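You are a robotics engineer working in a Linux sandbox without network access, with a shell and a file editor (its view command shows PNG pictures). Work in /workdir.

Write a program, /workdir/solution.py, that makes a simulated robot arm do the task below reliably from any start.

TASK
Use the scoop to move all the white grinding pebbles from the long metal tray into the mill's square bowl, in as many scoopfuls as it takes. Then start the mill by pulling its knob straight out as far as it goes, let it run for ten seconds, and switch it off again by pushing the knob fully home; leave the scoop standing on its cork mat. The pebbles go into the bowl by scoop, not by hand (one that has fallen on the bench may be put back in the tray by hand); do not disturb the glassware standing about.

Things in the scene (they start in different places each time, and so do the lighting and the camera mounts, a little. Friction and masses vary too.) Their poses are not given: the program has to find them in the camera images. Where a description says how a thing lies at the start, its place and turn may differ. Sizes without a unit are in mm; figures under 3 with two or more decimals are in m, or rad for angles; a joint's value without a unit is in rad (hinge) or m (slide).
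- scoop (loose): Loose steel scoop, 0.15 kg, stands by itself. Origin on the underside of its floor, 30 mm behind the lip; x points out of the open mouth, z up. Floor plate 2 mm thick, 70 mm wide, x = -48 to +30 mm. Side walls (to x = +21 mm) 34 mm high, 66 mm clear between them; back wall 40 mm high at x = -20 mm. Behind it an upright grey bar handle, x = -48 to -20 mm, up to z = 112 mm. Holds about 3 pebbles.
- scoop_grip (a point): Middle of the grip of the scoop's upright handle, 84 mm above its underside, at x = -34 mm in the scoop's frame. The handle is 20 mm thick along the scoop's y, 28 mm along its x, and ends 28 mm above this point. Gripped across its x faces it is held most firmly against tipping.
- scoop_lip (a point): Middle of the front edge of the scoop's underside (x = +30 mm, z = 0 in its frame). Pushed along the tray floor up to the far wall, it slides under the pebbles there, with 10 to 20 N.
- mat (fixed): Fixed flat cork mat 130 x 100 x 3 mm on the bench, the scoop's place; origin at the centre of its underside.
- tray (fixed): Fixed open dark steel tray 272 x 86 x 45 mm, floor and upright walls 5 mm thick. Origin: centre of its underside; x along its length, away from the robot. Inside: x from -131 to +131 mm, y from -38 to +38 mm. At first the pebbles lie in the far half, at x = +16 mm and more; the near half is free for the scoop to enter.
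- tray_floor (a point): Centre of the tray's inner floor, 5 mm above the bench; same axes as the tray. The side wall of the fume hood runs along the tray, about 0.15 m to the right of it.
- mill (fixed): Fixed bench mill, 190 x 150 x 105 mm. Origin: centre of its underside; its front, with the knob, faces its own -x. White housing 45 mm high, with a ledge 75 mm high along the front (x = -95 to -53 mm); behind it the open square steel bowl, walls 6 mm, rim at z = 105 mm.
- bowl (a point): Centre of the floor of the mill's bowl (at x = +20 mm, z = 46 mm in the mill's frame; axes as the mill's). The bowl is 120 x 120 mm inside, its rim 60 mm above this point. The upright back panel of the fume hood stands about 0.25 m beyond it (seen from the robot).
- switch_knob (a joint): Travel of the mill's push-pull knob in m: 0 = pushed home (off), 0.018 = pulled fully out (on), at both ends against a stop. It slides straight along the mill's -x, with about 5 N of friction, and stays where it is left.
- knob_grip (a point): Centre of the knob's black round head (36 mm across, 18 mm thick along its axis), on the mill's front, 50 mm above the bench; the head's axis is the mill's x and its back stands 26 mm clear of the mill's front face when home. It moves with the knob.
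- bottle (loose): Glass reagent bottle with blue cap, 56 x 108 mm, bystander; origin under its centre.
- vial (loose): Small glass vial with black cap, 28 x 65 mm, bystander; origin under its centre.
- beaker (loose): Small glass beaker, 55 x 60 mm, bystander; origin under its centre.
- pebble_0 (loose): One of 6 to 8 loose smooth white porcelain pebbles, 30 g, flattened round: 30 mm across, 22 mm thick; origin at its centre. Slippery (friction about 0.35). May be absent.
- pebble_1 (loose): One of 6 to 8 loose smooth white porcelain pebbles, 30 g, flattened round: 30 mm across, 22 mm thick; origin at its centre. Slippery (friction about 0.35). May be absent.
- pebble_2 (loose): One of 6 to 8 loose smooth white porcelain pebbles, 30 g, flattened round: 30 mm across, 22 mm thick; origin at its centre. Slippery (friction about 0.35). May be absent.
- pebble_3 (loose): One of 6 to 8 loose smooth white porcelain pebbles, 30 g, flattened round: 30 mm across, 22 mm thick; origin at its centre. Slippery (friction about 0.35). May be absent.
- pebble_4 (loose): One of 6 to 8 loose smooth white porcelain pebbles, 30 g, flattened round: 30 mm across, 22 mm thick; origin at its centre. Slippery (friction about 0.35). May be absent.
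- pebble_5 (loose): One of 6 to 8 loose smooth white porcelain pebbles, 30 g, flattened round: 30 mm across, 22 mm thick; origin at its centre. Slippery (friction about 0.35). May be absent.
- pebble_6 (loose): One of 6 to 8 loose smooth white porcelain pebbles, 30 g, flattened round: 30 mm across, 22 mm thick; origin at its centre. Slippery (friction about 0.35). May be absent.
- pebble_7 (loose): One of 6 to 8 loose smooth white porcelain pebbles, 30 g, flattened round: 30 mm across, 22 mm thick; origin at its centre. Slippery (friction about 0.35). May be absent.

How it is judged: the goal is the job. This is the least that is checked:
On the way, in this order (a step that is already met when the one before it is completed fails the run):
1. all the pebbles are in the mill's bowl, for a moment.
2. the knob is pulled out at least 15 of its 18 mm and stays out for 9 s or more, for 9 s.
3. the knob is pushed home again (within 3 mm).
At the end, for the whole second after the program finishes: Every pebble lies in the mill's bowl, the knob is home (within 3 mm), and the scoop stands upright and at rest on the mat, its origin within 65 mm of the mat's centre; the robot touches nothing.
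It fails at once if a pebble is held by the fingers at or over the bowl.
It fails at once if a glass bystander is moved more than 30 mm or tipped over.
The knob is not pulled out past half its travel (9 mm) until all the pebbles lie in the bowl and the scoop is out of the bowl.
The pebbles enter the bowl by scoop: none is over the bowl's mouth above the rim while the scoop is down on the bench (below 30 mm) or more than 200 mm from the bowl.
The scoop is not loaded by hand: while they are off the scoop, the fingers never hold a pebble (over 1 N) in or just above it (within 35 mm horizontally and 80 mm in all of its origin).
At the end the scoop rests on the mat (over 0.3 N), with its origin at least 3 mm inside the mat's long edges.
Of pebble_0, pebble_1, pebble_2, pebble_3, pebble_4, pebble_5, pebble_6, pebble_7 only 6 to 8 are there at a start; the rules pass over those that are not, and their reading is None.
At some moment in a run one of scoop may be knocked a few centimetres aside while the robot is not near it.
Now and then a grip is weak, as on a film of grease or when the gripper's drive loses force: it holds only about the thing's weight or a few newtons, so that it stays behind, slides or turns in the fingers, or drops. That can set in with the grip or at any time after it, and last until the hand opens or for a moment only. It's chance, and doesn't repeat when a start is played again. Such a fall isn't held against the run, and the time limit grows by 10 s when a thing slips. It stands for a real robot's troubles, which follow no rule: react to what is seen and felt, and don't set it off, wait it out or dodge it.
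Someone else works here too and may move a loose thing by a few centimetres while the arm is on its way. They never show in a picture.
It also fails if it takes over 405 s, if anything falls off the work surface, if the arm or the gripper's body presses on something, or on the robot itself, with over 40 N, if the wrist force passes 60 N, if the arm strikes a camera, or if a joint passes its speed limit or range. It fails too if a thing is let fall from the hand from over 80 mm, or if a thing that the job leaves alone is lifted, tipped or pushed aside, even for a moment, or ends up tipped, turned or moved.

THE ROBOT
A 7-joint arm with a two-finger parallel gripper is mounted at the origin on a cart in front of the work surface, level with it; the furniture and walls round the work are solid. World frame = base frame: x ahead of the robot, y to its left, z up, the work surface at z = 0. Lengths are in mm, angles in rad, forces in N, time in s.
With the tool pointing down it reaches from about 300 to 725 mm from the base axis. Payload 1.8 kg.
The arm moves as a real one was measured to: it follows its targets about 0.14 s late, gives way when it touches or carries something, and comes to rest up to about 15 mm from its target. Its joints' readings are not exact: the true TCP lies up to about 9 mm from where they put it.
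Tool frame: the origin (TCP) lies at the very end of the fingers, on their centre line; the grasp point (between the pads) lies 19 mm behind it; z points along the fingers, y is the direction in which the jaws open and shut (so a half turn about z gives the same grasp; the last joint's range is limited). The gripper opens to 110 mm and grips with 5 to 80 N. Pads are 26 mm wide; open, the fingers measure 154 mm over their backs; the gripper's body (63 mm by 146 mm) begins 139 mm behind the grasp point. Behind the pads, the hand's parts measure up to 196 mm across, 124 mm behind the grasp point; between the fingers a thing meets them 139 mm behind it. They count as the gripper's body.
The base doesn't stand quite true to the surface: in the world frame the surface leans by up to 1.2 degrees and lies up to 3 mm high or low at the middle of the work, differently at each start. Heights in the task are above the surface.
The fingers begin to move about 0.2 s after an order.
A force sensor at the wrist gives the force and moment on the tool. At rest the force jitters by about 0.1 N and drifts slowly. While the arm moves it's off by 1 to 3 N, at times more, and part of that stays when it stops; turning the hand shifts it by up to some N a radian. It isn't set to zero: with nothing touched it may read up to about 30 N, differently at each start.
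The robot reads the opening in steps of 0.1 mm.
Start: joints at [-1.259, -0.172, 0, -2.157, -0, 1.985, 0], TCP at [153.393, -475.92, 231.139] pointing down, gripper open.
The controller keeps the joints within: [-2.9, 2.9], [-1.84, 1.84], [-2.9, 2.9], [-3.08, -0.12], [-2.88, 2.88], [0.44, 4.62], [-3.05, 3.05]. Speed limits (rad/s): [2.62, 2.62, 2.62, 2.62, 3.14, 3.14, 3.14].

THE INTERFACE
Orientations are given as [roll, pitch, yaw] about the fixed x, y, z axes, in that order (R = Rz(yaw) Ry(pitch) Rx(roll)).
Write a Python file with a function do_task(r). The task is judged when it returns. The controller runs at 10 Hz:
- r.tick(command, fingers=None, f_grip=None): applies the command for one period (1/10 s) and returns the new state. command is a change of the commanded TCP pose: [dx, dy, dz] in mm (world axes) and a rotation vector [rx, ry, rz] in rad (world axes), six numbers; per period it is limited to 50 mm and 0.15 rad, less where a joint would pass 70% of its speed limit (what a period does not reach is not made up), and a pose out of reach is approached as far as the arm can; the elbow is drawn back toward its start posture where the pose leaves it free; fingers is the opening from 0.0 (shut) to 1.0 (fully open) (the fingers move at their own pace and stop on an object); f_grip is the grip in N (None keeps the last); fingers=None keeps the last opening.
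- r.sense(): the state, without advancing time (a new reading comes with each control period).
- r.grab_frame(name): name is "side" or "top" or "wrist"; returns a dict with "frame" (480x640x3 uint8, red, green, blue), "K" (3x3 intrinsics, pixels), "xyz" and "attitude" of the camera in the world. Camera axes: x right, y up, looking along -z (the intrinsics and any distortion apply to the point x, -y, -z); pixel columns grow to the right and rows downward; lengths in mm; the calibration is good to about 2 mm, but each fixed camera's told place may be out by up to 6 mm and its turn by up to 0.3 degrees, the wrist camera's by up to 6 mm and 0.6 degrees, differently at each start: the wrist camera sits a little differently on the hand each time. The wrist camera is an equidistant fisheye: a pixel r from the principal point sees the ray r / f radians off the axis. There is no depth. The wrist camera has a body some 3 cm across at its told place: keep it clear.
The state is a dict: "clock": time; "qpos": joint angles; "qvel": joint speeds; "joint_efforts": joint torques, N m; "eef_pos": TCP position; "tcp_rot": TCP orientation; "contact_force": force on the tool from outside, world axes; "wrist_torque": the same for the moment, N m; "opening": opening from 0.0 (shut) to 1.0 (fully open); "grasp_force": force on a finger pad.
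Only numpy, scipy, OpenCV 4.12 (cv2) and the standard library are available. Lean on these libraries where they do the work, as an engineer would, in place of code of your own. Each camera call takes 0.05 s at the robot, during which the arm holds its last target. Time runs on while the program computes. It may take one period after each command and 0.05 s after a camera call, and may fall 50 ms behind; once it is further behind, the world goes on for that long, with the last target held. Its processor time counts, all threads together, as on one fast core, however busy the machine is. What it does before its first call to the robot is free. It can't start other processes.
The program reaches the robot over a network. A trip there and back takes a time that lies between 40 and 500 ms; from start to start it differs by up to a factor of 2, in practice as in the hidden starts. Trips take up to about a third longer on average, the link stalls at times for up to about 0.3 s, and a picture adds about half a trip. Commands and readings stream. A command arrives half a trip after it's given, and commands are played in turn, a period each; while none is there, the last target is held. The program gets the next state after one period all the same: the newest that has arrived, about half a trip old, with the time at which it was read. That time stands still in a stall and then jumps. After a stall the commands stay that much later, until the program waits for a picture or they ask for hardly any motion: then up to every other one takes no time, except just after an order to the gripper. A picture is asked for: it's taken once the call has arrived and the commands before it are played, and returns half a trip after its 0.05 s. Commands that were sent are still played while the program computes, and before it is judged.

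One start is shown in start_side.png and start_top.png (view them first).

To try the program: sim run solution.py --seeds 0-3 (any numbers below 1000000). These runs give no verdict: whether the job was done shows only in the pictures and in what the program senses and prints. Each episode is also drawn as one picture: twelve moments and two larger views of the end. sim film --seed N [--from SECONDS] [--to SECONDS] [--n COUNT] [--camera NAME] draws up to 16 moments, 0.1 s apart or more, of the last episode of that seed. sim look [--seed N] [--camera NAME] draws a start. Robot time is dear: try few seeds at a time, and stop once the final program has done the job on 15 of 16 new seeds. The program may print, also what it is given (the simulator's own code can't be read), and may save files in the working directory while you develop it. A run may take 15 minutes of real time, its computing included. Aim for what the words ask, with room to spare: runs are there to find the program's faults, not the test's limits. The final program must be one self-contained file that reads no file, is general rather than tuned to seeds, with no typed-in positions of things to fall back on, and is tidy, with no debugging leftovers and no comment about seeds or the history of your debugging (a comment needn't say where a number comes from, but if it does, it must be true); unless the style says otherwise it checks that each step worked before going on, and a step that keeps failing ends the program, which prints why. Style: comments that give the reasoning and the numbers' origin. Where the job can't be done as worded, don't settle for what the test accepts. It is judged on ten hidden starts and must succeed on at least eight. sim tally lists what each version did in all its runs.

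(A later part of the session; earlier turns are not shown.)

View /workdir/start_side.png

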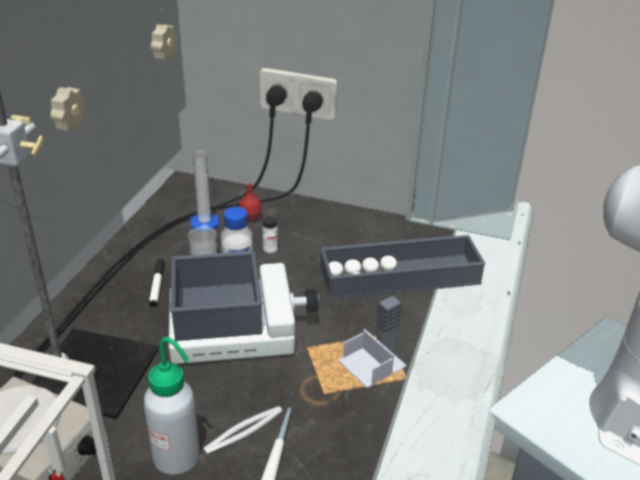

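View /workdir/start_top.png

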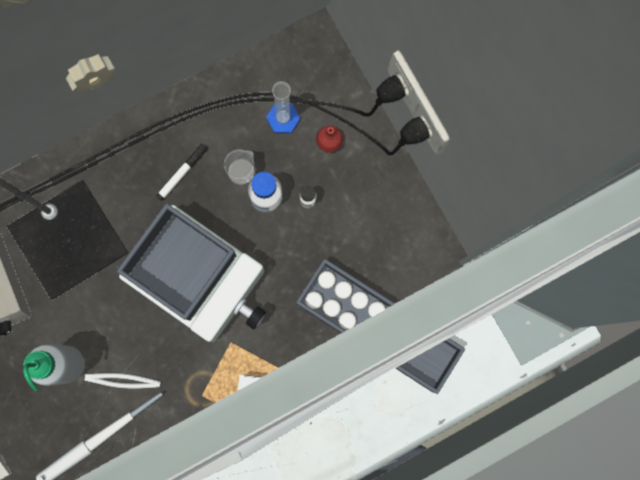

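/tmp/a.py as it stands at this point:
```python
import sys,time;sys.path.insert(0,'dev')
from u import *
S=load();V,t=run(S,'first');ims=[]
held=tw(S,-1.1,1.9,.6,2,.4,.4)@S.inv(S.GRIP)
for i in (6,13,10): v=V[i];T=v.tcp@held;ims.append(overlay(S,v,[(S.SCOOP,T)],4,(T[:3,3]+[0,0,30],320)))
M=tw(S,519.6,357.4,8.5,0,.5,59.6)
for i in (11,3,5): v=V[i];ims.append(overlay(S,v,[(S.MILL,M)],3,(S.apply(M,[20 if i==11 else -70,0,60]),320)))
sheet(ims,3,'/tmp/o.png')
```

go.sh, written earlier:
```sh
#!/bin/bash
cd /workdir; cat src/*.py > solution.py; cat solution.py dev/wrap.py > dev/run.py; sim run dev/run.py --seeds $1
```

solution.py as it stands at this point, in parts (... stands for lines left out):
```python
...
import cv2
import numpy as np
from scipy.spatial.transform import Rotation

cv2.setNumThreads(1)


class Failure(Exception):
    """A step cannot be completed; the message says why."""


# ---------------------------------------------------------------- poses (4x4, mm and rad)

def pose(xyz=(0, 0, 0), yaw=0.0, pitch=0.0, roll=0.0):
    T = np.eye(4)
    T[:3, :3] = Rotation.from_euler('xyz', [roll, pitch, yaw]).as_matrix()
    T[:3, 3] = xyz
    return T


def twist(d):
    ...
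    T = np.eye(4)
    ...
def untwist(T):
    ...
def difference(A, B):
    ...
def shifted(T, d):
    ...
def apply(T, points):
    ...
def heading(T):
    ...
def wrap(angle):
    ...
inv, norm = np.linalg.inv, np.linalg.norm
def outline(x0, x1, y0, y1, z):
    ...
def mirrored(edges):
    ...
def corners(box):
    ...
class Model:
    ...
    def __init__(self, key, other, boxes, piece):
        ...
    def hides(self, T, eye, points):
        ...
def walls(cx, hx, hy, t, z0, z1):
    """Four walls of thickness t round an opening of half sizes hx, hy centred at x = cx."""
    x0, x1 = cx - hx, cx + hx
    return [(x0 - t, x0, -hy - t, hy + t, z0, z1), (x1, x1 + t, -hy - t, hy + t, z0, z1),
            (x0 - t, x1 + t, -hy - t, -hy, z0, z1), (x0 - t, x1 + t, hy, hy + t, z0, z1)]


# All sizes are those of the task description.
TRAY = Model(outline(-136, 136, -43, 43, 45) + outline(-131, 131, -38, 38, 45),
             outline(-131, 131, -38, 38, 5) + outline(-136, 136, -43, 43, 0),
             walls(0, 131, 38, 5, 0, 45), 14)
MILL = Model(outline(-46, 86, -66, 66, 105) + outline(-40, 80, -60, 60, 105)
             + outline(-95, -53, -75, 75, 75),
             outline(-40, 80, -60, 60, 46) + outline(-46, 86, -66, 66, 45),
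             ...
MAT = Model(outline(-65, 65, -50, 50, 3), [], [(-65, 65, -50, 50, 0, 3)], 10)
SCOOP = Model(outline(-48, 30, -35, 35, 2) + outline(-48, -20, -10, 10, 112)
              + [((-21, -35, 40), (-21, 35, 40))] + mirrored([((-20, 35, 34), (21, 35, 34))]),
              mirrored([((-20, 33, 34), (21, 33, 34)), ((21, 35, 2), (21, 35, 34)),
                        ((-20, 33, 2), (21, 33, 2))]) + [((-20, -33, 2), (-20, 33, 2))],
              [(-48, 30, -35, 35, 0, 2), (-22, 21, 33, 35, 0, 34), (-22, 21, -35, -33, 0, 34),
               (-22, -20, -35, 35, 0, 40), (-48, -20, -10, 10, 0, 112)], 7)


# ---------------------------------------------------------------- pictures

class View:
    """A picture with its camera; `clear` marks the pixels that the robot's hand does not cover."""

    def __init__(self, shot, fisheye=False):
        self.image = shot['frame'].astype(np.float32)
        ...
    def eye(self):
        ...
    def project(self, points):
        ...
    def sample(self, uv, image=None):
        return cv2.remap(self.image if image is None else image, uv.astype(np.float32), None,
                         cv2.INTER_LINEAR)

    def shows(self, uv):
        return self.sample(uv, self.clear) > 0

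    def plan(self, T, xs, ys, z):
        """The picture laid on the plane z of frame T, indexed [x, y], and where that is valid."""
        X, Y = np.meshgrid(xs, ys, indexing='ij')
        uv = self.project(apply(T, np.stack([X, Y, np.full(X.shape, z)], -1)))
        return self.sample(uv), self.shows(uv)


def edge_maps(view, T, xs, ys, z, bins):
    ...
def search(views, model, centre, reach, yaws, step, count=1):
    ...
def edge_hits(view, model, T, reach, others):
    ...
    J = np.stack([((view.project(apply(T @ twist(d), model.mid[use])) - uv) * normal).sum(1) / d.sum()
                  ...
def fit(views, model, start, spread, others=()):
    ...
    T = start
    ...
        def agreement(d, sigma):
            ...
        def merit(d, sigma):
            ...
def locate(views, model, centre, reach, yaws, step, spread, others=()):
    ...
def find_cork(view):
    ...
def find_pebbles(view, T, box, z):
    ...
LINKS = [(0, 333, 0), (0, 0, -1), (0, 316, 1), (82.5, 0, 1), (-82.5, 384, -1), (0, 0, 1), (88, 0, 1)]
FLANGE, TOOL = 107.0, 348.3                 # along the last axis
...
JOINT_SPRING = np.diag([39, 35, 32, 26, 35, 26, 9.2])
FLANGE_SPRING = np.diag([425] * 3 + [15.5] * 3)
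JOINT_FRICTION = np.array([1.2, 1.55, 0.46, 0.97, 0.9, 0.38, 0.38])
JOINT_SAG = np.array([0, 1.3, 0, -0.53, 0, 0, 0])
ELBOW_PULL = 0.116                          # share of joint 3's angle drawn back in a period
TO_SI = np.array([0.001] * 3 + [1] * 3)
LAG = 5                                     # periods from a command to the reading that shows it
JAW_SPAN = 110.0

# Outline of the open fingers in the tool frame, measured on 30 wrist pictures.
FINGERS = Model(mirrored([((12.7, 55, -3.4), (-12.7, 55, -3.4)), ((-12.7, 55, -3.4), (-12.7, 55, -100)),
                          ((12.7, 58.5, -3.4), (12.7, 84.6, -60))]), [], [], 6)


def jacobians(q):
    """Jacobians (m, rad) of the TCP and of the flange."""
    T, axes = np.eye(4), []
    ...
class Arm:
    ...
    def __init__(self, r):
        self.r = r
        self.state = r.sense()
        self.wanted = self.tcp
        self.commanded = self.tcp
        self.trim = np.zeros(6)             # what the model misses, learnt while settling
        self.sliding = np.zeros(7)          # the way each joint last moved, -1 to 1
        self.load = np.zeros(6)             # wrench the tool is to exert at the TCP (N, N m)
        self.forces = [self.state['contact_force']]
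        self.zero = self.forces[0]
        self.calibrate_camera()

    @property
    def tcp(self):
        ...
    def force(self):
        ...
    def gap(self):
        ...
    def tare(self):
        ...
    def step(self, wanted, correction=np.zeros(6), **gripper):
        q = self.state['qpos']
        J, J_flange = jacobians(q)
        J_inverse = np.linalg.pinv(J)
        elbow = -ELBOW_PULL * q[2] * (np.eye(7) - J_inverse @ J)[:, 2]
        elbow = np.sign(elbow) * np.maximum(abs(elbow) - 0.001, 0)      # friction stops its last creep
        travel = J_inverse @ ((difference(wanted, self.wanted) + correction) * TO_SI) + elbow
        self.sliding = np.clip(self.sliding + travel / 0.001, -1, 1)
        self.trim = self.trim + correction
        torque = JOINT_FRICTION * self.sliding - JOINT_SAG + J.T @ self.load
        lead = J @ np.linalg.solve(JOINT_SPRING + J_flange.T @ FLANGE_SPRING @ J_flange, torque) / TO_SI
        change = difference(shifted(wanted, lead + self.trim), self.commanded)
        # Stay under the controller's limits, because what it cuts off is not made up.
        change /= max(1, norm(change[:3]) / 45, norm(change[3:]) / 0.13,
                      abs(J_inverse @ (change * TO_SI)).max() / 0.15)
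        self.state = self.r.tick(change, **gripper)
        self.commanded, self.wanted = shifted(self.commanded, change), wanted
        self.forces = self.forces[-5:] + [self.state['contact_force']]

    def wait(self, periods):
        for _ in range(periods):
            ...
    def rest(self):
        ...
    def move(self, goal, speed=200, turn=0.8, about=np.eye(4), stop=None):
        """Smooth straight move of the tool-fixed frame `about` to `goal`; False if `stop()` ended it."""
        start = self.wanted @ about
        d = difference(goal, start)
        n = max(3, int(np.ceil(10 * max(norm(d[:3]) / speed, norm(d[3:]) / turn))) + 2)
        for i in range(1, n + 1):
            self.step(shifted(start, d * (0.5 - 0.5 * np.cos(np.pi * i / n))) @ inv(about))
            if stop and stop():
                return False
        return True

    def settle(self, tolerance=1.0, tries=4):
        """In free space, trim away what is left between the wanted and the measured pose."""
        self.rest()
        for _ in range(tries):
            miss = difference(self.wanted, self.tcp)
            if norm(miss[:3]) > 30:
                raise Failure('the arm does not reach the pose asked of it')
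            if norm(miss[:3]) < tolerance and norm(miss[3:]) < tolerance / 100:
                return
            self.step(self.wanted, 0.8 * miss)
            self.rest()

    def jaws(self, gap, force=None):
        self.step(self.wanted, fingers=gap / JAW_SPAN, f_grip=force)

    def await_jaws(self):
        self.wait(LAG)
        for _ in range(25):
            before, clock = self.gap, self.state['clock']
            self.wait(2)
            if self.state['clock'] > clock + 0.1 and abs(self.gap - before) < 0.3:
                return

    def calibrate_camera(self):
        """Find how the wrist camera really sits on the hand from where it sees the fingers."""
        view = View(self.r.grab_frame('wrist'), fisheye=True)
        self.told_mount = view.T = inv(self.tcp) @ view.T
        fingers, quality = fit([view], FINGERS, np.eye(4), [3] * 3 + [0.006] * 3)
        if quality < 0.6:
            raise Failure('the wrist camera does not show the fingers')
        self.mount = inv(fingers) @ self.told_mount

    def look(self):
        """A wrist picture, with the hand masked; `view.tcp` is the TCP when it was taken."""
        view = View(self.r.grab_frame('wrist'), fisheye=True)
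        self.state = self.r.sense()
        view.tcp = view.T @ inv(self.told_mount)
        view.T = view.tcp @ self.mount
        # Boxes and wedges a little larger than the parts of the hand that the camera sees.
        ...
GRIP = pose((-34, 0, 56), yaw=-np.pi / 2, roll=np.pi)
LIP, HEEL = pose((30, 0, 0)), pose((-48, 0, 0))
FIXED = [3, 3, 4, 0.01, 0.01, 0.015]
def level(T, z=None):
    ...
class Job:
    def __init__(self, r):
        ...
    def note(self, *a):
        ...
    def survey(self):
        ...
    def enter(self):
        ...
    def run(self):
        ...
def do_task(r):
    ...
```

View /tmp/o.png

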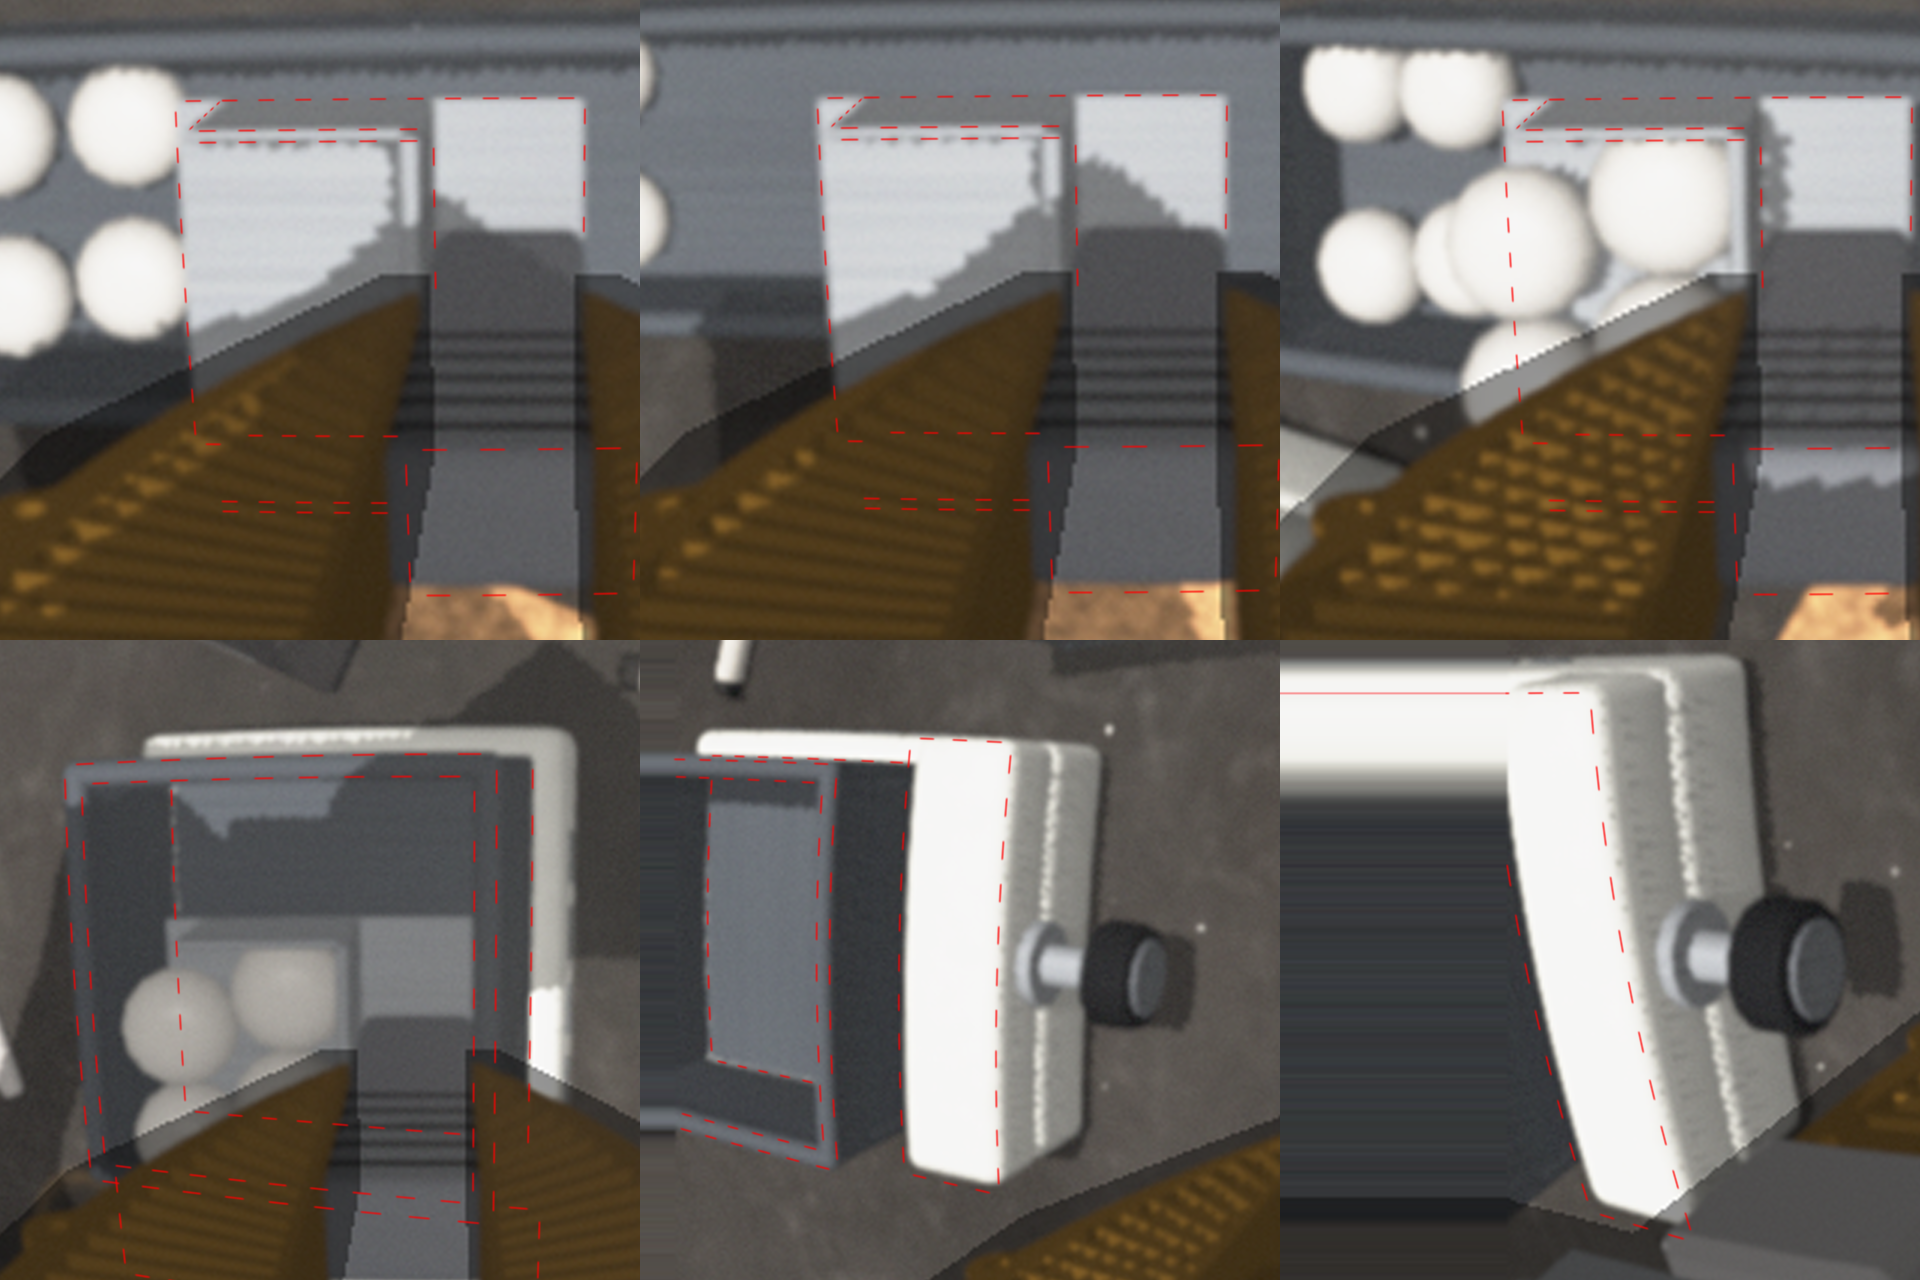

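```bash
cd /workdir; python3 - <<'E'
s=open('src/b_vision.py').read()
a=s.index("# All sizes are those");b=s.index("# ---------------------------------------------------------------- pictures")
s=s[:a]+'''# Sizes are the task's, except where pictures show more: the mill's housing has rounded edges, which
# draw its outlines in by 1 to 3 mm, and the scoop's back wall is about 2.5 mm thick.
TRAY = Model(outline(-136, 136, -43, 43, 45) + outline(-131, 131, -38, 38, 45),
             outline(-131, 131, -38, 38, 5) + outline(-136, 136, -43, 43, 0),
             walls(0, 131, 38, 5, 0, 45), 14)
MILL = Model(outline(-46, 86, -66, 66, 105) + outline(-40, 80, -60, 60, 105) + outline(-94, -54, -73, 73, 75),
             outline(-40, 80, -60, 60, 46) + outline(-46, 86, -66, 66, 45) + outline(-95, 95, -75, 75, 42)[:3],
             walls(20, 60, 60, 6, 45, 105) + [(-95, 95, -75, 75, 0, 42), (-94, -54, -73, 73, 0, 75)], 14)
MAT = Model(outline(-65, 65, -50, 50, 3), [], [(-65, 65, -50, 50, 0, 3)], 10)
SCOOP = Model(outline(-48, 30, -35, 35, 2) + outline(-48, -20, -10, 10, 112)
              + [((-20, -35, 40), (-20, 35, 40))] + mirrored([((-20, 35, 34), (21, 35, 34))]),
              mirrored([((-18, 33, 34), (21, 33, 34)), ((21, 35, 2), (21, 35, 34)), ((-18, 33, 2), (21, 33, 2)),
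                        ((-46, 10, 2), (-22, 10, 2)), ((-48, 10, 2), (-48, 10, 50))])
              + [((x, -33, z), (x, 33, z)) for x, z in ((-17.5, 40), (-17.5, 2), (-20, 2))],
              [(-48, 30, -35, 35, 0, 2), (-20, 21, 33, 35, 0, 34), (-20, 21, -35, -33, 0, 34),
               (-20, -17.5, -35, 35, 0, 40), (-48, -20, -10, 10, 0, 112)], 7)


'''+s[b:]
s=s.replace('''    def plan(self, T''','''    def cover(self, model, T):
        """Mark what the model, at pose T, takes up in the picture as not to be used."""
        for box in model.boxes + (-3, 3, -3, 3, -3, 3):
            hull = cv2.convexHull(self.project(apply(T, corners(box))).round().astype(np.int32))
            cv2.fillConvexPoly(self.clear, hull, 0)

    def plan(self, T''')
s+='''def knob_edge(view, mill):
    """Where, along the mill's x, the bright stem seen from above ends at the knob's black head."""
    xs = np.arange(-108, -150, -0.25)
    image, valid = view.plan(mill, xs, np.arange(-3.0, 4), 57)
    shade = np.log(cv2.GaussianBlur(image.mean((1, 2))[:, None], (0, 0), 2)[:, 0] + 10)
    fall = (shade[:-8] - shade[8:]) * valid.all(1)[4:-4]
    if fall.max() < 0.25:
        raise Failure('the knob is not to be seen')
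    return xs[4 + fall.argmax()]


'''
open('src/b_vision.py','w').write(s)

s=open('src/a_head.py').read()
s=s.replace('''class Failure(Exception):
    """A step cannot be completed; the message says why."""
''','''class Failure(Exception):
    """The job cannot be completed; the message says why."""


class Upset(Exception):
    """A step went wrong in a way that setting the scoop down and starting afresh may mend."""
''')
open('src/a_head.py','w').write(s)

s=open('src/c_arm.py').read()
s=s.replace('''        self.zero = self.forces[0]
''','''        self.zero = self.forces[0]
        self.holding = False                # while set, every period checks the grip
''')
s=s.replace('''[self.state['contact_force']]

    def wait''','''[self.state['contact_force']]
        if self.holding and (self.gap < EMPTY_GAP or self.state['grasp_force'] < GRIP_FORCE / 2):
            raise Upset('the grip on the scoop gave way')

    def wait''')
s=s.replace("JAW_SPAN = 110.0\n","JAW_SPAN = 110.0\nGRIP_FORCE = 80.0                           # all there is: the pads must bear the push on the lip\nEMPTY_GAP = 15.0                            # less than anything that is gripped\n")
s=s.replace('''            if stop and stop():
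                return False
        return True
''','''            if stop and stop():
                return False
            if norm(self.force) > 22:
                raise Upset('the hand ran into something')
        return True

    def push(self, about, direction, distance, speed, limit, down=0.0):
        """Slide the frame `about` along a world direction, leaning on what holds it back.

        The force grows, up to `limit`, only while the tool hangs back, so little is stored in the
        arm's springs when the obstacle gives. Returns the distance made good.
        """
        start = self.wanted @ about
        origin = (self.tcp @ about)[:3, 3]
        lever = (start[:3, 3] - self.wanted[:3, 3]) / 1000
        asked, effort, made = [0.0] * LAG, 0.0, 0.0
        for _ in range(int(10 * distance / speed) + 80):
            made = ((self.tcp @ about)[:3, 3] - origin) @ direction
            if made > distance - 2 or -self.force @ direction > limit:
                break
            if min(asked[-LAG], distance + 2) - made > 4:
                effort = min(effort + 0.6, limit + 3)
                asked.append(asked[-1])
            else:
                effort = max(effort - 0.6, 0)
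                asked.append(min(asked[-1] + speed / 10, distance + 3))
            force = effort * direction - (0, 0, down)
            self.load = np.r_[force, np.cross(lever, force)]
            self.step(shifted(start, asked[-1] * direction) @ inv(about))
        self.wait(2)
        made = ((self.tcp @ about)[:3, 3] - origin) @ direction
        load = self.load
        for share in np.linspace(0.8, 0, 5):
            self.load = share * load
            self.step(shifted(start, (made + share * (asked[-1] - made)) * direction) @ inv(about))
        return made

    def relax(self):
        """Stop pressing: take the pose the arm is in as the wanted one."""
        self.load = np.zeros(6)
        self.wait(LAG - 2)
        self.move(self.tcp)
''')
s=s.replace("raise Failure('the arm does not reach the pose asked of it')","raise Upset('the arm does not reach the pose asked of it')")
open('src/c_arm.py','w').write(s)
E
cat > src/d_job.py <<'E'
# ---------------------------------------------------------------- the job

# The tool in the scoop's frame. The jaws close across the handle's x faces, 9 mm below the named
# grip point so that more of the handle lies between the fingers. The camera is then on the scoop's
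# right, where the hood's wall is; leaning the hand 8 degrees to the left takes it 28 mm further off.
GRIP = pose((-34, 0, 75), roll=-0.14) @ pose((0, 0, -19), yaw=-np.pi / 2, roll=np.pi)
LIP, HEEL = pose((30, 0, 0)), pose((-48, 0, 0))
CLEAR = 130.0                   # carrying height: over the bowl's rim (105) and the bottle (108)
DIG, CARRY, POUR = 0.05, -0.33, 0.7     # the scoop's pitch, nose down positive; pebbles slide at 0.34
KNOB_TRAVEL = 18.0
RUN_TIME = 10.0
TIME_LIMIT = 405.0
TRAY_INSIDE, BOWL_INSIDE = (-131, 131, -38, 38), (-40, 80, -60, 60)
# How far (1 sigma, as a twist) a fit may take a pose from a coarse find, and from an earlier fit.
LOOSE, TIGHT = (3, 3, 4, 0.01, 0.01, 0.02), (1.5, 1.5, 1.5, 0.005, 0.005, 0.005)
SURE = 0.55                     # right fits have 0.65 to 0.9 of their edges matched, wrong ones less


def level(T, z):
    return pose((T[0, 3], T[1, 3], z), heading(T))


def azimuth(T):
    return np.arctan2(T[1, 3], T[0, 3])


def packed_front(pebbles):
    """x of the nearest pebble once all are pushed up the tray against its far wall and each other."""
    placed = []
    for _, y in sorted(map(tuple, pebbles), reverse=True):
        stops = [px - np.sqrt(30 ** 2 - (py - y) ** 2) for px, py in placed if abs(py - y) < 30]
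        placed.append((min(stops + [131 - 15]), y))
    return min(x for x, _ in placed)


class Job:
    def __init__(self, r):
        self.r = r
        self.arm = Arm(r)
        self.held = inv(GRIP)           # the scoop in the tool frame, while it is gripped
        self.loaded = False             # whether the scoop may have pebbles on it

    def say(self, text):
        print(f'{self.arm.state["clock"]:5.1f} s: {text}')

    def note(self, *a):  # DEV
        print('      %.1f' % self.arm.state['clock'], *[np.round(untwist(x) * [1, 1, 1, 57.3, 57.3, 57.3], 1) if np.shape(x) == (4, 4) else x if isinstance(x, str) else np.round(np.array(x, float), 2).tolist() for x in a])  # DEV

    def fixed_view(self, name):
        return View(self.r.grab_frame(name))

    def travel(self, goal):
        """Take the empty hand to `goal` at a height that clears the scoop's handle and the glass."""
        arm = self.arm
        for T in (arm.wanted, goal):
            if T[2, 3] < CLEAR + 20:
                arm.move(shifted(T, (0, 0, CLEAR + 25 - T[2, 3])), 150)
        arm.move(goal)

    # ------------------------------------------------------------ finding things

    def survey(self):
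        """Rough poses from the fixed cameras, then exact ones, in the arm's own terms, from the wrist."""
        arm = self.arm
        views = [self.fixed_view('top'), self.fixed_view('side')]
        ahead = np.radians(np.arange(-45, 120, 2.5))
        reach = ((500, 50, 0), 360)     # the part of the bench that the arm can work on
        self.tray, _ = locate(views, TRAY, *reach, ahead, 3, LOOSE)
        self.mill, _ = locate(views, MILL, *reach, ahead, 3, LOOSE)
        self.mat, _ = locate(views, MAT, find_cork(views[1]), 35, ahead, 2, LOOSE)
        self.note('fixed', self.tray, self.mill, self.mat)  # DEV
        self.mill_from_top, _ = fit(views[:1], MILL, self.mill, LOOSE)

        self.enter_hood()
        view = self.look_at_mill()
        self.knob_home = knob_edge(view, self.mill)
        self.note('knob', self.knob_home)  # DEV
        arm.move(level(self.tray, 110) @ pose((60, 85, 0)) @ GRIP)
        arm.rest()
        view = arm.look()
        self.tray = self.pin_down(view, TRAY, self.tray, 'tray')
        self.total = len(find_pebbles(view, self.tray, TRAY_INSIDE, 16))
        if not 6 <= self.total <= 8:
            raise Failure(f'{self.total} pebbles are seen in the tray, not 6 to 8')
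        self.say(f'{self.total} pebbles in the tray')
        self.mat = self.pin_down(self.look_over(self.mat), MAT, self.mat, 'mat')
        self.scoop = self.mat

    def enter_hood(self):
        """The arm starts outside the hood's right post: draw the hand in, and swing it round."""
        arm = self.arm
        start = arm.tcp
        radius, height = 340, CLEAR + 60        # near the shortest reach, well inside the post
        first, last = azimuth(start), azimuth(self.mat)
        arm.move(pose((radius * np.cos(first), radius * np.sin(first), height), first, roll=np.pi), 130)
        for share in 0.5 - 0.5 * np.cos(np.linspace(0, np.pi, 28)[1:]):
            angle = first + share * (last - first)
            arm.step(pose((radius * np.cos(angle), radius * np.sin(angle), height), angle, roll=np.pi))

    def pin_down(self, view, model, rough, name):
        """The pose of a fixed thing in a wrist picture; cameras and arm disagree by up to 20 mm."""
        yaws = heading(rough) + np.linspace(-0.05, 0.05, 7)
        T, quality = locate([view], model, rough[:3, 3], 30, yaws, 2, LOOSE)
        self.note(name, T, quality)  # DEV
        if quality < (0.4 if model is MAT else SURE):       # the scoop may hide much of the mat's edge
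            raise Failure(f'the wrist camera does not find the {name}')
        return T

    def look_at_mill(self):
        self.travel(self.mill @ pose((-100, 0, 160), roll=np.pi))
        self.arm.rest()
        view = self.arm.look()
        self.mill = self.pin_down(view, MILL, self.mill, 'mill')
        return view

    def look_over(self, T):
        """A picture from above a place, with the fingers out of the way to its left."""
        self.travel(pose((T[0, 3], T[1, 3], T[2, 3] + 110), heading(self.tray)) @ pose((25, 25, 0)) @ GRIP)
        self.arm.rest()
        return self.arm.look()

    def find_scoop(self, view, near, reach):
        yaws = np.radians(np.arange(0, 360, 4))
        return locate([view], SCOOP, near[:3, 3], reach, yaws, 2, (2, 2, 4, 0.015, 0.015, 0.03))

    def count(self):
        """The pebbles in the tray, seen with the scoop held to one side, and the number in the bowl."""
        arm = self.arm
        arm.move(self.tray @ pose((50, 85, CLEAR)), about=self.held @ LIP)
        arm.rest()
        view = arm.look()
        view.cover(SCOOP, view.tcp @ self.held)
        in_bowl = find_pebbles(self.fixed_view('top'), self.mill_from_top, BOWL_INSIDE, 57)
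        return find_pebbles(view, self.tray, TRAY_INSIDE, 16), len(in_bowl)

    # ------------------------------------------------------------ handling the scoop

    def pick_scoop(self):
        arm = self.arm
        arm.jaws(JAW_SPAN)
        scoop, quality = self.find_scoop(self.look_over(self.scoop), self.scoop, 90)
        self.note('scoop', scoop, quality)  # DEV
        if quality < SURE:
            raise Upset('the scoop is not to be seen standing')
        # Look again from just above the handle, and once more round it: it may have been moved.
        for lift, gap in ((80, 75), (0, None)):
            self.scoop = scoop
            arm.tare()
            if not arm.move(shifted(scoop @ GRIP, (0, 0, lift)), 200 if lift else 60,
                            stop=lambda: arm.force[2] > 6 and not lift):
                raise Upset('the fingers met something on their way down to the handle')
            arm.settle(2, 2)
            scoop, quality = fit([arm.look()], SCOOP, scoop, (2, 2, 3, 0.01, 0.01, 0.02))
            self.note('scoop', scoop, quality)  # DEV
            if quality < SURE or norm(difference(scoop, self.scoop)[:2]) > 6:
                raise Upset('the scoop has been moved')
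            if gap:
                arm.jaws(gap)
        arm.jaws(0, GRIP_FORCE)
        arm.await_jaws()
        if not 23 < arm.gap < 30:           # the 28 mm handle reads 25.5 mm at full grip
            raise Upset(f'the jaws closed to {arm.gap:.0f} mm, not on the handle')
        self.held = inv(arm.tcp) @ scoop @ pose(((inv(scoop) @ arm.tcp @ inv(GRIP))[0, 3], 0, 0))
        arm.holding = True
        # A short lift first: if the scoop stays behind, it is still standing where it was.
        away = -self.mill[:3, 0] * max(0, 10 - self.knob_clearance(scoop, 0)) * (scoop[2, 3] < 30)
        arm.move(shifted(arm.wanted, away + (0, 0, 15)), 40)
        arm.rest()
        self.check_hold(arm.look())
        arm.move(level(arm.wanted @ self.held, CLEAR + self.tray[2, 3]), 130, about=self.held)

    def check_hold(self, view):
        """Measure the scoop in the hand; raises if it has slid or turned. Returns its pose."""
        expected = view.tcp @ self.held
        scoop, quality = fit([view], SCOOP, expected, (1, 1.5, 2, 0.02, 0.008, 0.01))
        shift = untwist(inv(expected) @ scoop)
        self.note('held', inv(scoop) @ view.tcp @ inv(GRIP), quality)  # DEV
        if quality < SURE or norm(shift[:3]) > 5:
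            raise Upset('the scoop has slipped in the fingers')
        self.held = inv(view.tcp) @ scoop
        return scoop

    def knob_clearance(self, scoop, reach):
        """Gap in plan between the scoop and the knob's head, widened by `reach` outward and sideways."""
        x, y = apply(inv(self.mill) @ scoop, SCOOP.mid[SCOOP.mid[:, 2] < 3])[:, :2].T
        return np.maximum(-139 - reach - x, abs(y) - 18 - reach).min()

    def parking_place(self):
        """On the mat, as near its middle as leaves room for the pulled knob and the fingers round it."""
        spots = [self.mat @ pose((x, y, 3)) for x in range(-20, 11, 5) for y in range(-15, 16, 5)]
        return min(spots, key=lambda T: norm(difference(T, self.mat)[:2])
                   + 5 * max(0, 10 - self.knob_clearance(T, KNOB_TRAVEL + 5)))

    def set_down(self, place):
        """Lower the scoop until it is felt to stand, and let go."""
        arm = self.arm
        arm.move(shifted(place, (0, 0, 14)), 90, about=self.held, stop=lambda: arm.force[2] > 7)
        arm.rest()
        arm.tare()
        arm.move(shifted(place, (0, 0, -9)), 20, about=self.held, stop=lambda: arm.force[2] > 3)
        arm.holding = False
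        arm.relax()
        self.scoop = level(arm.tcp @ self.held, place[2, 3])
        self.note('set', inv(place) @ arm.tcp @ self.held, arm.force)  # DEV
        self.let_go()

    def let_go(self):
        arm = self.arm
        arm.jaws(75)
        arm.await_jaws()
        arm.move(shifted(arm.wanted, (0, 0, 80)), 120)
        arm.jaws(JAW_SPAN)

    def park_scoop(self):
        arm = self.arm
        place = self.parking_place()
        now = arm.wanted @ self.held
        if norm(difference(now, place)[:2]) > 40:
            arm.move(level(now, max(now[2, 3], place[2, 3] + CLEAR)), 130, about=self.held)
            arm.move(shifted(place, (0, 0, CLEAR)), about=self.held)
        else:
            arm.move(shifted(place, (0, 0, max(now[2, 3] - place[2, 3], 14))), about=self.held)
        arm.rest()
        arm.tare()
        self.set_down(place)

    def recover(self):
        """After an upset, get the scoop standing somewhere and the hand open above it."""
        arm = self.arm
        gripped, arm.holding = arm.holding, False
        arm.relax()
        arm.tare()
        if gripped:
            self.scoop = level(arm.tcp @ self.held, self.tray[2, 3] + 3)
        if gripped and arm.gap > EMPTY_GAP:
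            x, y, z = (inv(self.tray) @ arm.tcp @ self.held)[:3, 3]
            if abs(y) < 6 and abs(x) < 110 and z < 45:
                self.set_down(self.tray @ pose((x, 0, 5)))
            else:
                self.park_scoop()
        else:
            self.let_go()

    # ------------------------------------------------------------ moving the pebbles

    def enter_tray(self, x):
        """Lower the lip to the tray's floor at x. There is 3 mm of play on either side, so scoop and
        tray are measured in one picture, from just above the rim, where most errors cancel."""
        arm = self.arm

        def go(z, speed, stop=None):
            return arm.move(self.tray @ pose((x, 0, z), pitch=DIG), speed, about=self.held @ LIP, stop=stop)

        go(CLEAR - 10, 200)
        for _ in range(3):
            go(62, 100)
            arm.settle(2, 1)
            view = arm.look()
            scoop = self.check_hold(view)
            tray, quality = fit([view], TRAY, self.tray, TIGHT, [(SCOOP, scoop)])
            self.note('tray', tray, quality)  # DEV
            if quality > SURE:
                self.tray = tray
            go(52, 40)
            arm.settle(1, 3)
            arm.tare()
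            go(2, 40, stop=lambda: arm.force[2] > 5)
            arm.rest()
            self.note('down', self.lip(), arm.force)  # DEV
            if self.lip()[2, 3] < 11:
                return
            self.say('the scoop met something above the floor of the tray')
            arm.relax()
        raise Upset('the scoop does not get down into the tray')

    def lip(self):
        """The lip's measured pose in the tray's frame."""
        return inv(self.tray) @ self.arm.tcp @ self.held @ LIP

    def take_scoopful(self, pebbles):
        arm = self.arm
        lip, heel, along = self.held @ LIP, self.held @ HEEL, self.tray[:3, 0]
        # The lip comes down 12 mm short of the nearest pebble; the heel must clear the near wall.
        entry = min(pebbles[:, 0].min() - 27, 45)
        if entry < -48:
            raise Failure('a pebble lies too near the front of the tray for the scoop to get behind it')
        self.enter_tray(entry)
        lip = self.held @ LIP
        self.loaded = True
        # Push hard enough to get the lip under the first pebbles, then only gently until they are at
        # the back of the pan: more force there would squeeze the row up and over the walls.
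        front = packed_front(pebbles)
        for goal, limit in ((front + 15, 20), (front + 36, 3)):
            distance = min(goal, 131) - self.lip()[0, 3]
            if distance > 3:
                arm.push(lip, along, distance, 35, limit, down=1.5)
                self.note('pushed', goal, self.lip())  # DEV
        # Lift almost level, so that what teeters on the lip drops back here. Then tip well back,
        # which makes safe what has stayed, and draw away from the far wall before passing the rim.
        x = self.lip()[0, 3]
        arm.move(self.tray @ pose((x - 3, 0, 32), pitch=-0.08), 30, 0.2, about=lip)
        arm.wait(3)
        arm.move(self.tray @ pose((x - 88, 0, 35), pitch=CARRY), 50, 0.3, about=self.held @ HEEL)
        arm.move(self.tray @ pose((x - 88, 0, CLEAR), pitch=CARRY), 90, about=self.held @ HEEL)

    def pour(self, tilt=POUR):
        """Tip the scoop across the bowl, to the left: forward, the wrist would be out of reach."""
        arm = self.arm

        def go(y, z, pitch, speed, turn):
            arm.move(self.mill @ pose((20, y, z), np.pi / 2, pitch), speed, turn, about=self.held @ LIP)

        go(10, CLEAR + 25, CARRY, 170, 0.8)
        go(5, 125, 0.15, 100, 0.5)
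        go(-5, 98, tilt, 100, 0.4)          # the lip ends just inside the bowl, to keep the drop short
        arm.wait(8)
        self.loaded = False
        self.note('poured', arm.state['qpos'])  # DEV
        go(0, CLEAR + 5, 0.2, 100, 0.7)

    def transfer(self):
        """Scoop until the tray is empty and all the pebbles are counted in the bowl."""
        if self.loaded:
            self.pour()
        idle = 0
        pebbles, in_bowl = self.count()
        while len(pebbles):
            self.say(f'{len(pebbles)} in the tray, {in_bowl} in the bowl')
            self.note('pebbles', pebbles)  # DEV
            before = len(pebbles)
            self.take_scoopful(pebbles)
            self.pour()
            pebbles, in_bowl = self.count()
            idle = idle + 1 if len(pebbles) >= before else 0
            if idle == 3:
                raise Failure('three scoopfuls in a row came up empty')
        if in_bowl < self.total:
            self.pour(POUR + 0.2)           # one may be wedged in the pan
            pebbles, in_bowl = self.count()
        self.say(f'the tray is empty, {in_bowl} of {self.total} are in the bowl')
        return in_bowl >= self.total

    # ------------------------------------------------------------ the knob

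    def knob_travel(self):
        return self.knob_home - knob_edge(self.arm.look(), self.mill)

    def shift_knob(self, target):
        """Move the knob to its stop at `target`, let go, and check by eye. Returns when it got there."""
        arm = self.arm
        for _ in range(4):
            travel = self.knob_travel()
            # Pads across the head, its middle 12 mm from their tips, which stay over the scoop's walls.
            grasp = self.mill @ pose((-131 - travel, 0, 38), roll=np.pi)
            arm.jaws(62)
            if arm.wanted[2, 3] > grasp[2, 3] + 20:
                arm.move(shifted(grasp, (0, 0, 50)))
                arm.settle(2, 2)
            arm.tare()
            if not arm.move(grasp, 50, stop=lambda: arm.force[2] > 7):
                self.say('the fingers met something on their way down to the knob')
                arm.move(shifted(grasp, (0, 0, 60)))
                arm.rest()
                continue
            arm.settle(1.5, 2)
            arm.tare()
            arm.jaws(0, 50)
            arm.await_jaws()
            self.note('knob gap', arm.gap, arm.force)  # DEV
            if 30 < arm.gap < 40:
                # The knob drags with about 5 N, so 13 N means that it is against its stop.
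                direction = self.mill[:3, 0] * np.sign(travel - target + (1 if target == 0 else -1) * 9)
                made = arm.push(np.eye(4), direction, abs(target - travel) + 9, 15, 13)
                self.note('made', made)  # DEV
            arrived = arm.state['clock']
            arm.wait(2)
            arm.jaws(62)
            arm.await_jaws()
            travel = self.knob_travel()
            self.say(f'the knob is {travel:.1f} mm out')
            if abs(travel - target) < 1.5:
                return arrived
        raise Failure(f'the knob does not go to {target:.0f} mm')

    def run_mill(self):
        arm = self.arm
        self.knob_home = knob_edge(self.look_at_mill(), self.mill)
        started = self.shift_knob(KNOB_TRAVEL)
        while arm.state['clock'] < started + RUN_TIME - 2:      # gripping it again takes over 2 s
            arm.wait(1)
        self.shift_knob(0)
        self.let_go()

    # ------------------------------------------------------------ the whole

    def scoop_is_parked(self):
        scoop, quality = self.find_scoop(self.look_over(self.mat), self.scoop, 90)
        x, y, _ = (inv(self.mat) @ scoop)[:3, 3]
        self.note('parked', inv(self.mat) @ scoop, quality)  # DEV
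        return quality > SURE and abs(x) < 32 and abs(y) < 24

    def persist(self, step):
        """Run a step until it gets through without an upset."""
        for _ in range(6):
            try:
                return step()
            except Upset as upset:
                self.say(upset)
                self.recover()
        raise Failure('too many upsets in one step')

    def fill_bowl(self):
        self.pick_scoop()
        return self.transfer()

    def tidy_scoop(self):
        if self.arm.holding:
            self.park_scoop()
        for _ in range(3):
            if self.scoop_is_parked():
                return
            self.say('the scoop is out of its place')
            self.pick_scoop()
            self.park_scoop()
        raise Failure('the scoop does not stay on its mat')

    def run(self):
        self.survey()
        if not self.persist(self.fill_bowl):
            raise Failure('pebbles are missing')
        self.persist(self.tidy_scoop)
        self.run_mill()
        self.persist(self.tidy_scoop)
        self.say('done')


def do_task(r):
    try:
        Job(r).run()
    except (Failure, Upset) as reason:
        print('stopped:', reason)
E
sed -i 's#cat src/\*.py > solution.py; cat solution.py dev/wrap.py#cat src/*.py | grep -v "\# DEV" > solution.py; cat src/*.py dev/wrap.py#' dev/go.sh; cat dev/go.sh; dev/go.sh 0
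```

```text
#!/bin/bash
cd /workdir; cat src/*.py | grep -v "# DEV" > solution.py; cat src/*.py dev/wrap.py > dev/run.py; sim run dev/run.py --seeds $1
seed 0: ran (123.26 s, 1.39 s of it while the program computed)
  peaks (forces smoothed over 0.04 s; joint_speed as a share of its limit): {'wrist_N': 35.69, 'joint_speed': 0.36}
  printed:
          0.0 fixed [514.5  51.   -8.8   0.2  -0.4  62.4] [524.2 336.4  -6.9   0.4  -0.2  45.8] [399.7 153.5 -10.7  -0.3  -0.2  37.3]
          8.1 mill [520.  343.5 -11.4   0.3   0.3  46.1] 0.59
          8.1 knob -126.25
          10.8 tray [519.4  42.3 -13.2   0.1  -0.7  62.8] 0.71
     10.8 s: 8 pebbles in the tray
          12.8 mat [403.6 163.9  -8.8   0.1  -0.   37.5] 0.71
          14.3 scoop [427.1 159.6  10.6   0.6  -1.1  41.8] 0.87
          15.9 scoop [427.5 159.1  13.7   1.3  -0.8  41.7] 0.85
          18.3 scoop [427.4 158.5  13.5   1.6  -0.6  41.8] 0.78
          20.4 held [-0.1 -0.3 -0.4 -0.3 -0.2 -0.1] 0.8
     23.7 s: 8 in the tray, 0 in the bowl
          23.7 pebbles [[30.0, 21.0], [31.0, -20.0], [66.0, -21.0], [66.0, 24.0], [100.0, -18.0], [101.0, 25.0], [126.0, -20.0], [126.0, 25.0]]
          27.7 held [-0.1 -0.9 -0.6 -0.5 -0.1 -0.4] 0.75
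          27.7 tray [520.2  40.4 -13.1   0.3  -0.7  62.9] 0.64
          32.6 down [ 3.3  0.3 27.6 -0.3  2.9 -0.1] [-11.88, 1.01, 25.27]
     32.6 s: the scoop met something above the floor of the tray
     33.0 s: the hand ran into something
          36.0 set [ 6.   0.5 23.2 -0.1 -0.2  0.1] [3.44, -1.68, -4.3]
          40.0 scoop [510.9  29.1   9.4   0.6  -0.5  62.7] 0.72
          43.0 scoop [511.5  28.4  14.3   1.1  -0.6  62.2] 0.8
          46.8 scoop [511.5  28.1  14.    1.2  -0.2  62.3] 0.75
          49.0 held [-0.2  0.9 -0.6 -1.5 -0.3  0. ] 0.83
     52.4 s: 8 in the tray, 0 in the bowl
          52.4 pebbles [[32.0, 23.0], [33.0, -19.0], [68.0, -20.0], [68.0, 25.0], [102.0, -17.0], [102.0, 26.0], [127.0, -19.0], [127.0, 26.0]]
          55.8 held [-0.3  1.  -0.9 -1.1 -0.4  0.4] 0.75
          55.8 tray [520.3  40.3 -13.    0.2  -0.7  63. ] 0.64
          60.5 down [ 1.9 -1.9 27.9 -0.5  3.  -0.5] [-6.39, -0.48, 17.88]
     60.5 s: the scoop met something above the floor of the tray
          63.4 held [-0.2 -0.6 -0.9 -2.  -0.4  0.3] 0.83
          63.4 tray [519.6  39.  -11.5   0.3  -0.7  63. ] 0.67
          66.9 down [ 3.6 -1.6 26.3 -0.5  2.9 -0.5] [-10.84, 1.23, 23.13]
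     66.9 s: the scoop met something above the floor of the tray
     67.3 s: the hand ran into something
          70.3 set [ 3.5 -0.9 22.1 -0.3  0.  -0. ] [2.39, -1.45, -2.16]
          73.9 scoop [507.4  23.3   7.3  -0.3   0.9  63.5] 0.74
          76.8 scoop [507.5  22.   12.9   0.4  -0.2  63. ] 0.77
          80.2 scoop [507.4  21.5  13.3   1.   -0.1  62.9] 0.76
          82.6 held [-0.1 -0.4 -1.8 -0.3  0.  -0.5] 0.75
     85.9 s: 8 in the tray, 0 in the bowl
          85.9 pebbles [[33.0, 23.0], [34.0, -18.0], [69.0, -19.0], [69.0, 26.0], [103.0, -17.0], [103.0, 26.0], [127.0, -18.0], [127.0, 27.0]]
          88.5 held [-0.5  1.2 -2.6  1.1 -0.1 -0.3] 0.74
          88.5 tray [519.1  39.2 -11.2   0.4  -0.7  62.8] 0.53
          92.7 down [ 12.2 -13.9  61.7  -2.2   2.1  -0.1] [-4.06, 0.6, 14.36]
     92.7 s: the scoop met something above the floor of the tray
          95.2 held [-1.1  6.5 -3.2  2.   0.2 -0.3] 0.77
     95.2 s: the scoop has slipped in the fingers
          101.7 set [-1.7 -1.7 19.9  0.5  0.1 -0. ] [-0.27, -0.65, 5.89]
          105.7 scoop [404.4 161.   10.6   1.   -0.6  36.5] 0.89
    107.2 s: the arm does not reach the pose asked of it
          111.7 scoop [400.  158.9  12.4   0.9  -0.5  39.4] 0.85
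    113.0 s: the arm does not reach the pose asked of it
          117.7 scoop [396.4 157.2  12.3   1.   -0.6  42.1] 0.84
    119.1 s: the arm does not reach the pose asked of it
    stopped: too many upsets in one step
    KEY 416.03
seed 0 drawn, picture: /workdir/pics/film_36_0.png
1 run
```

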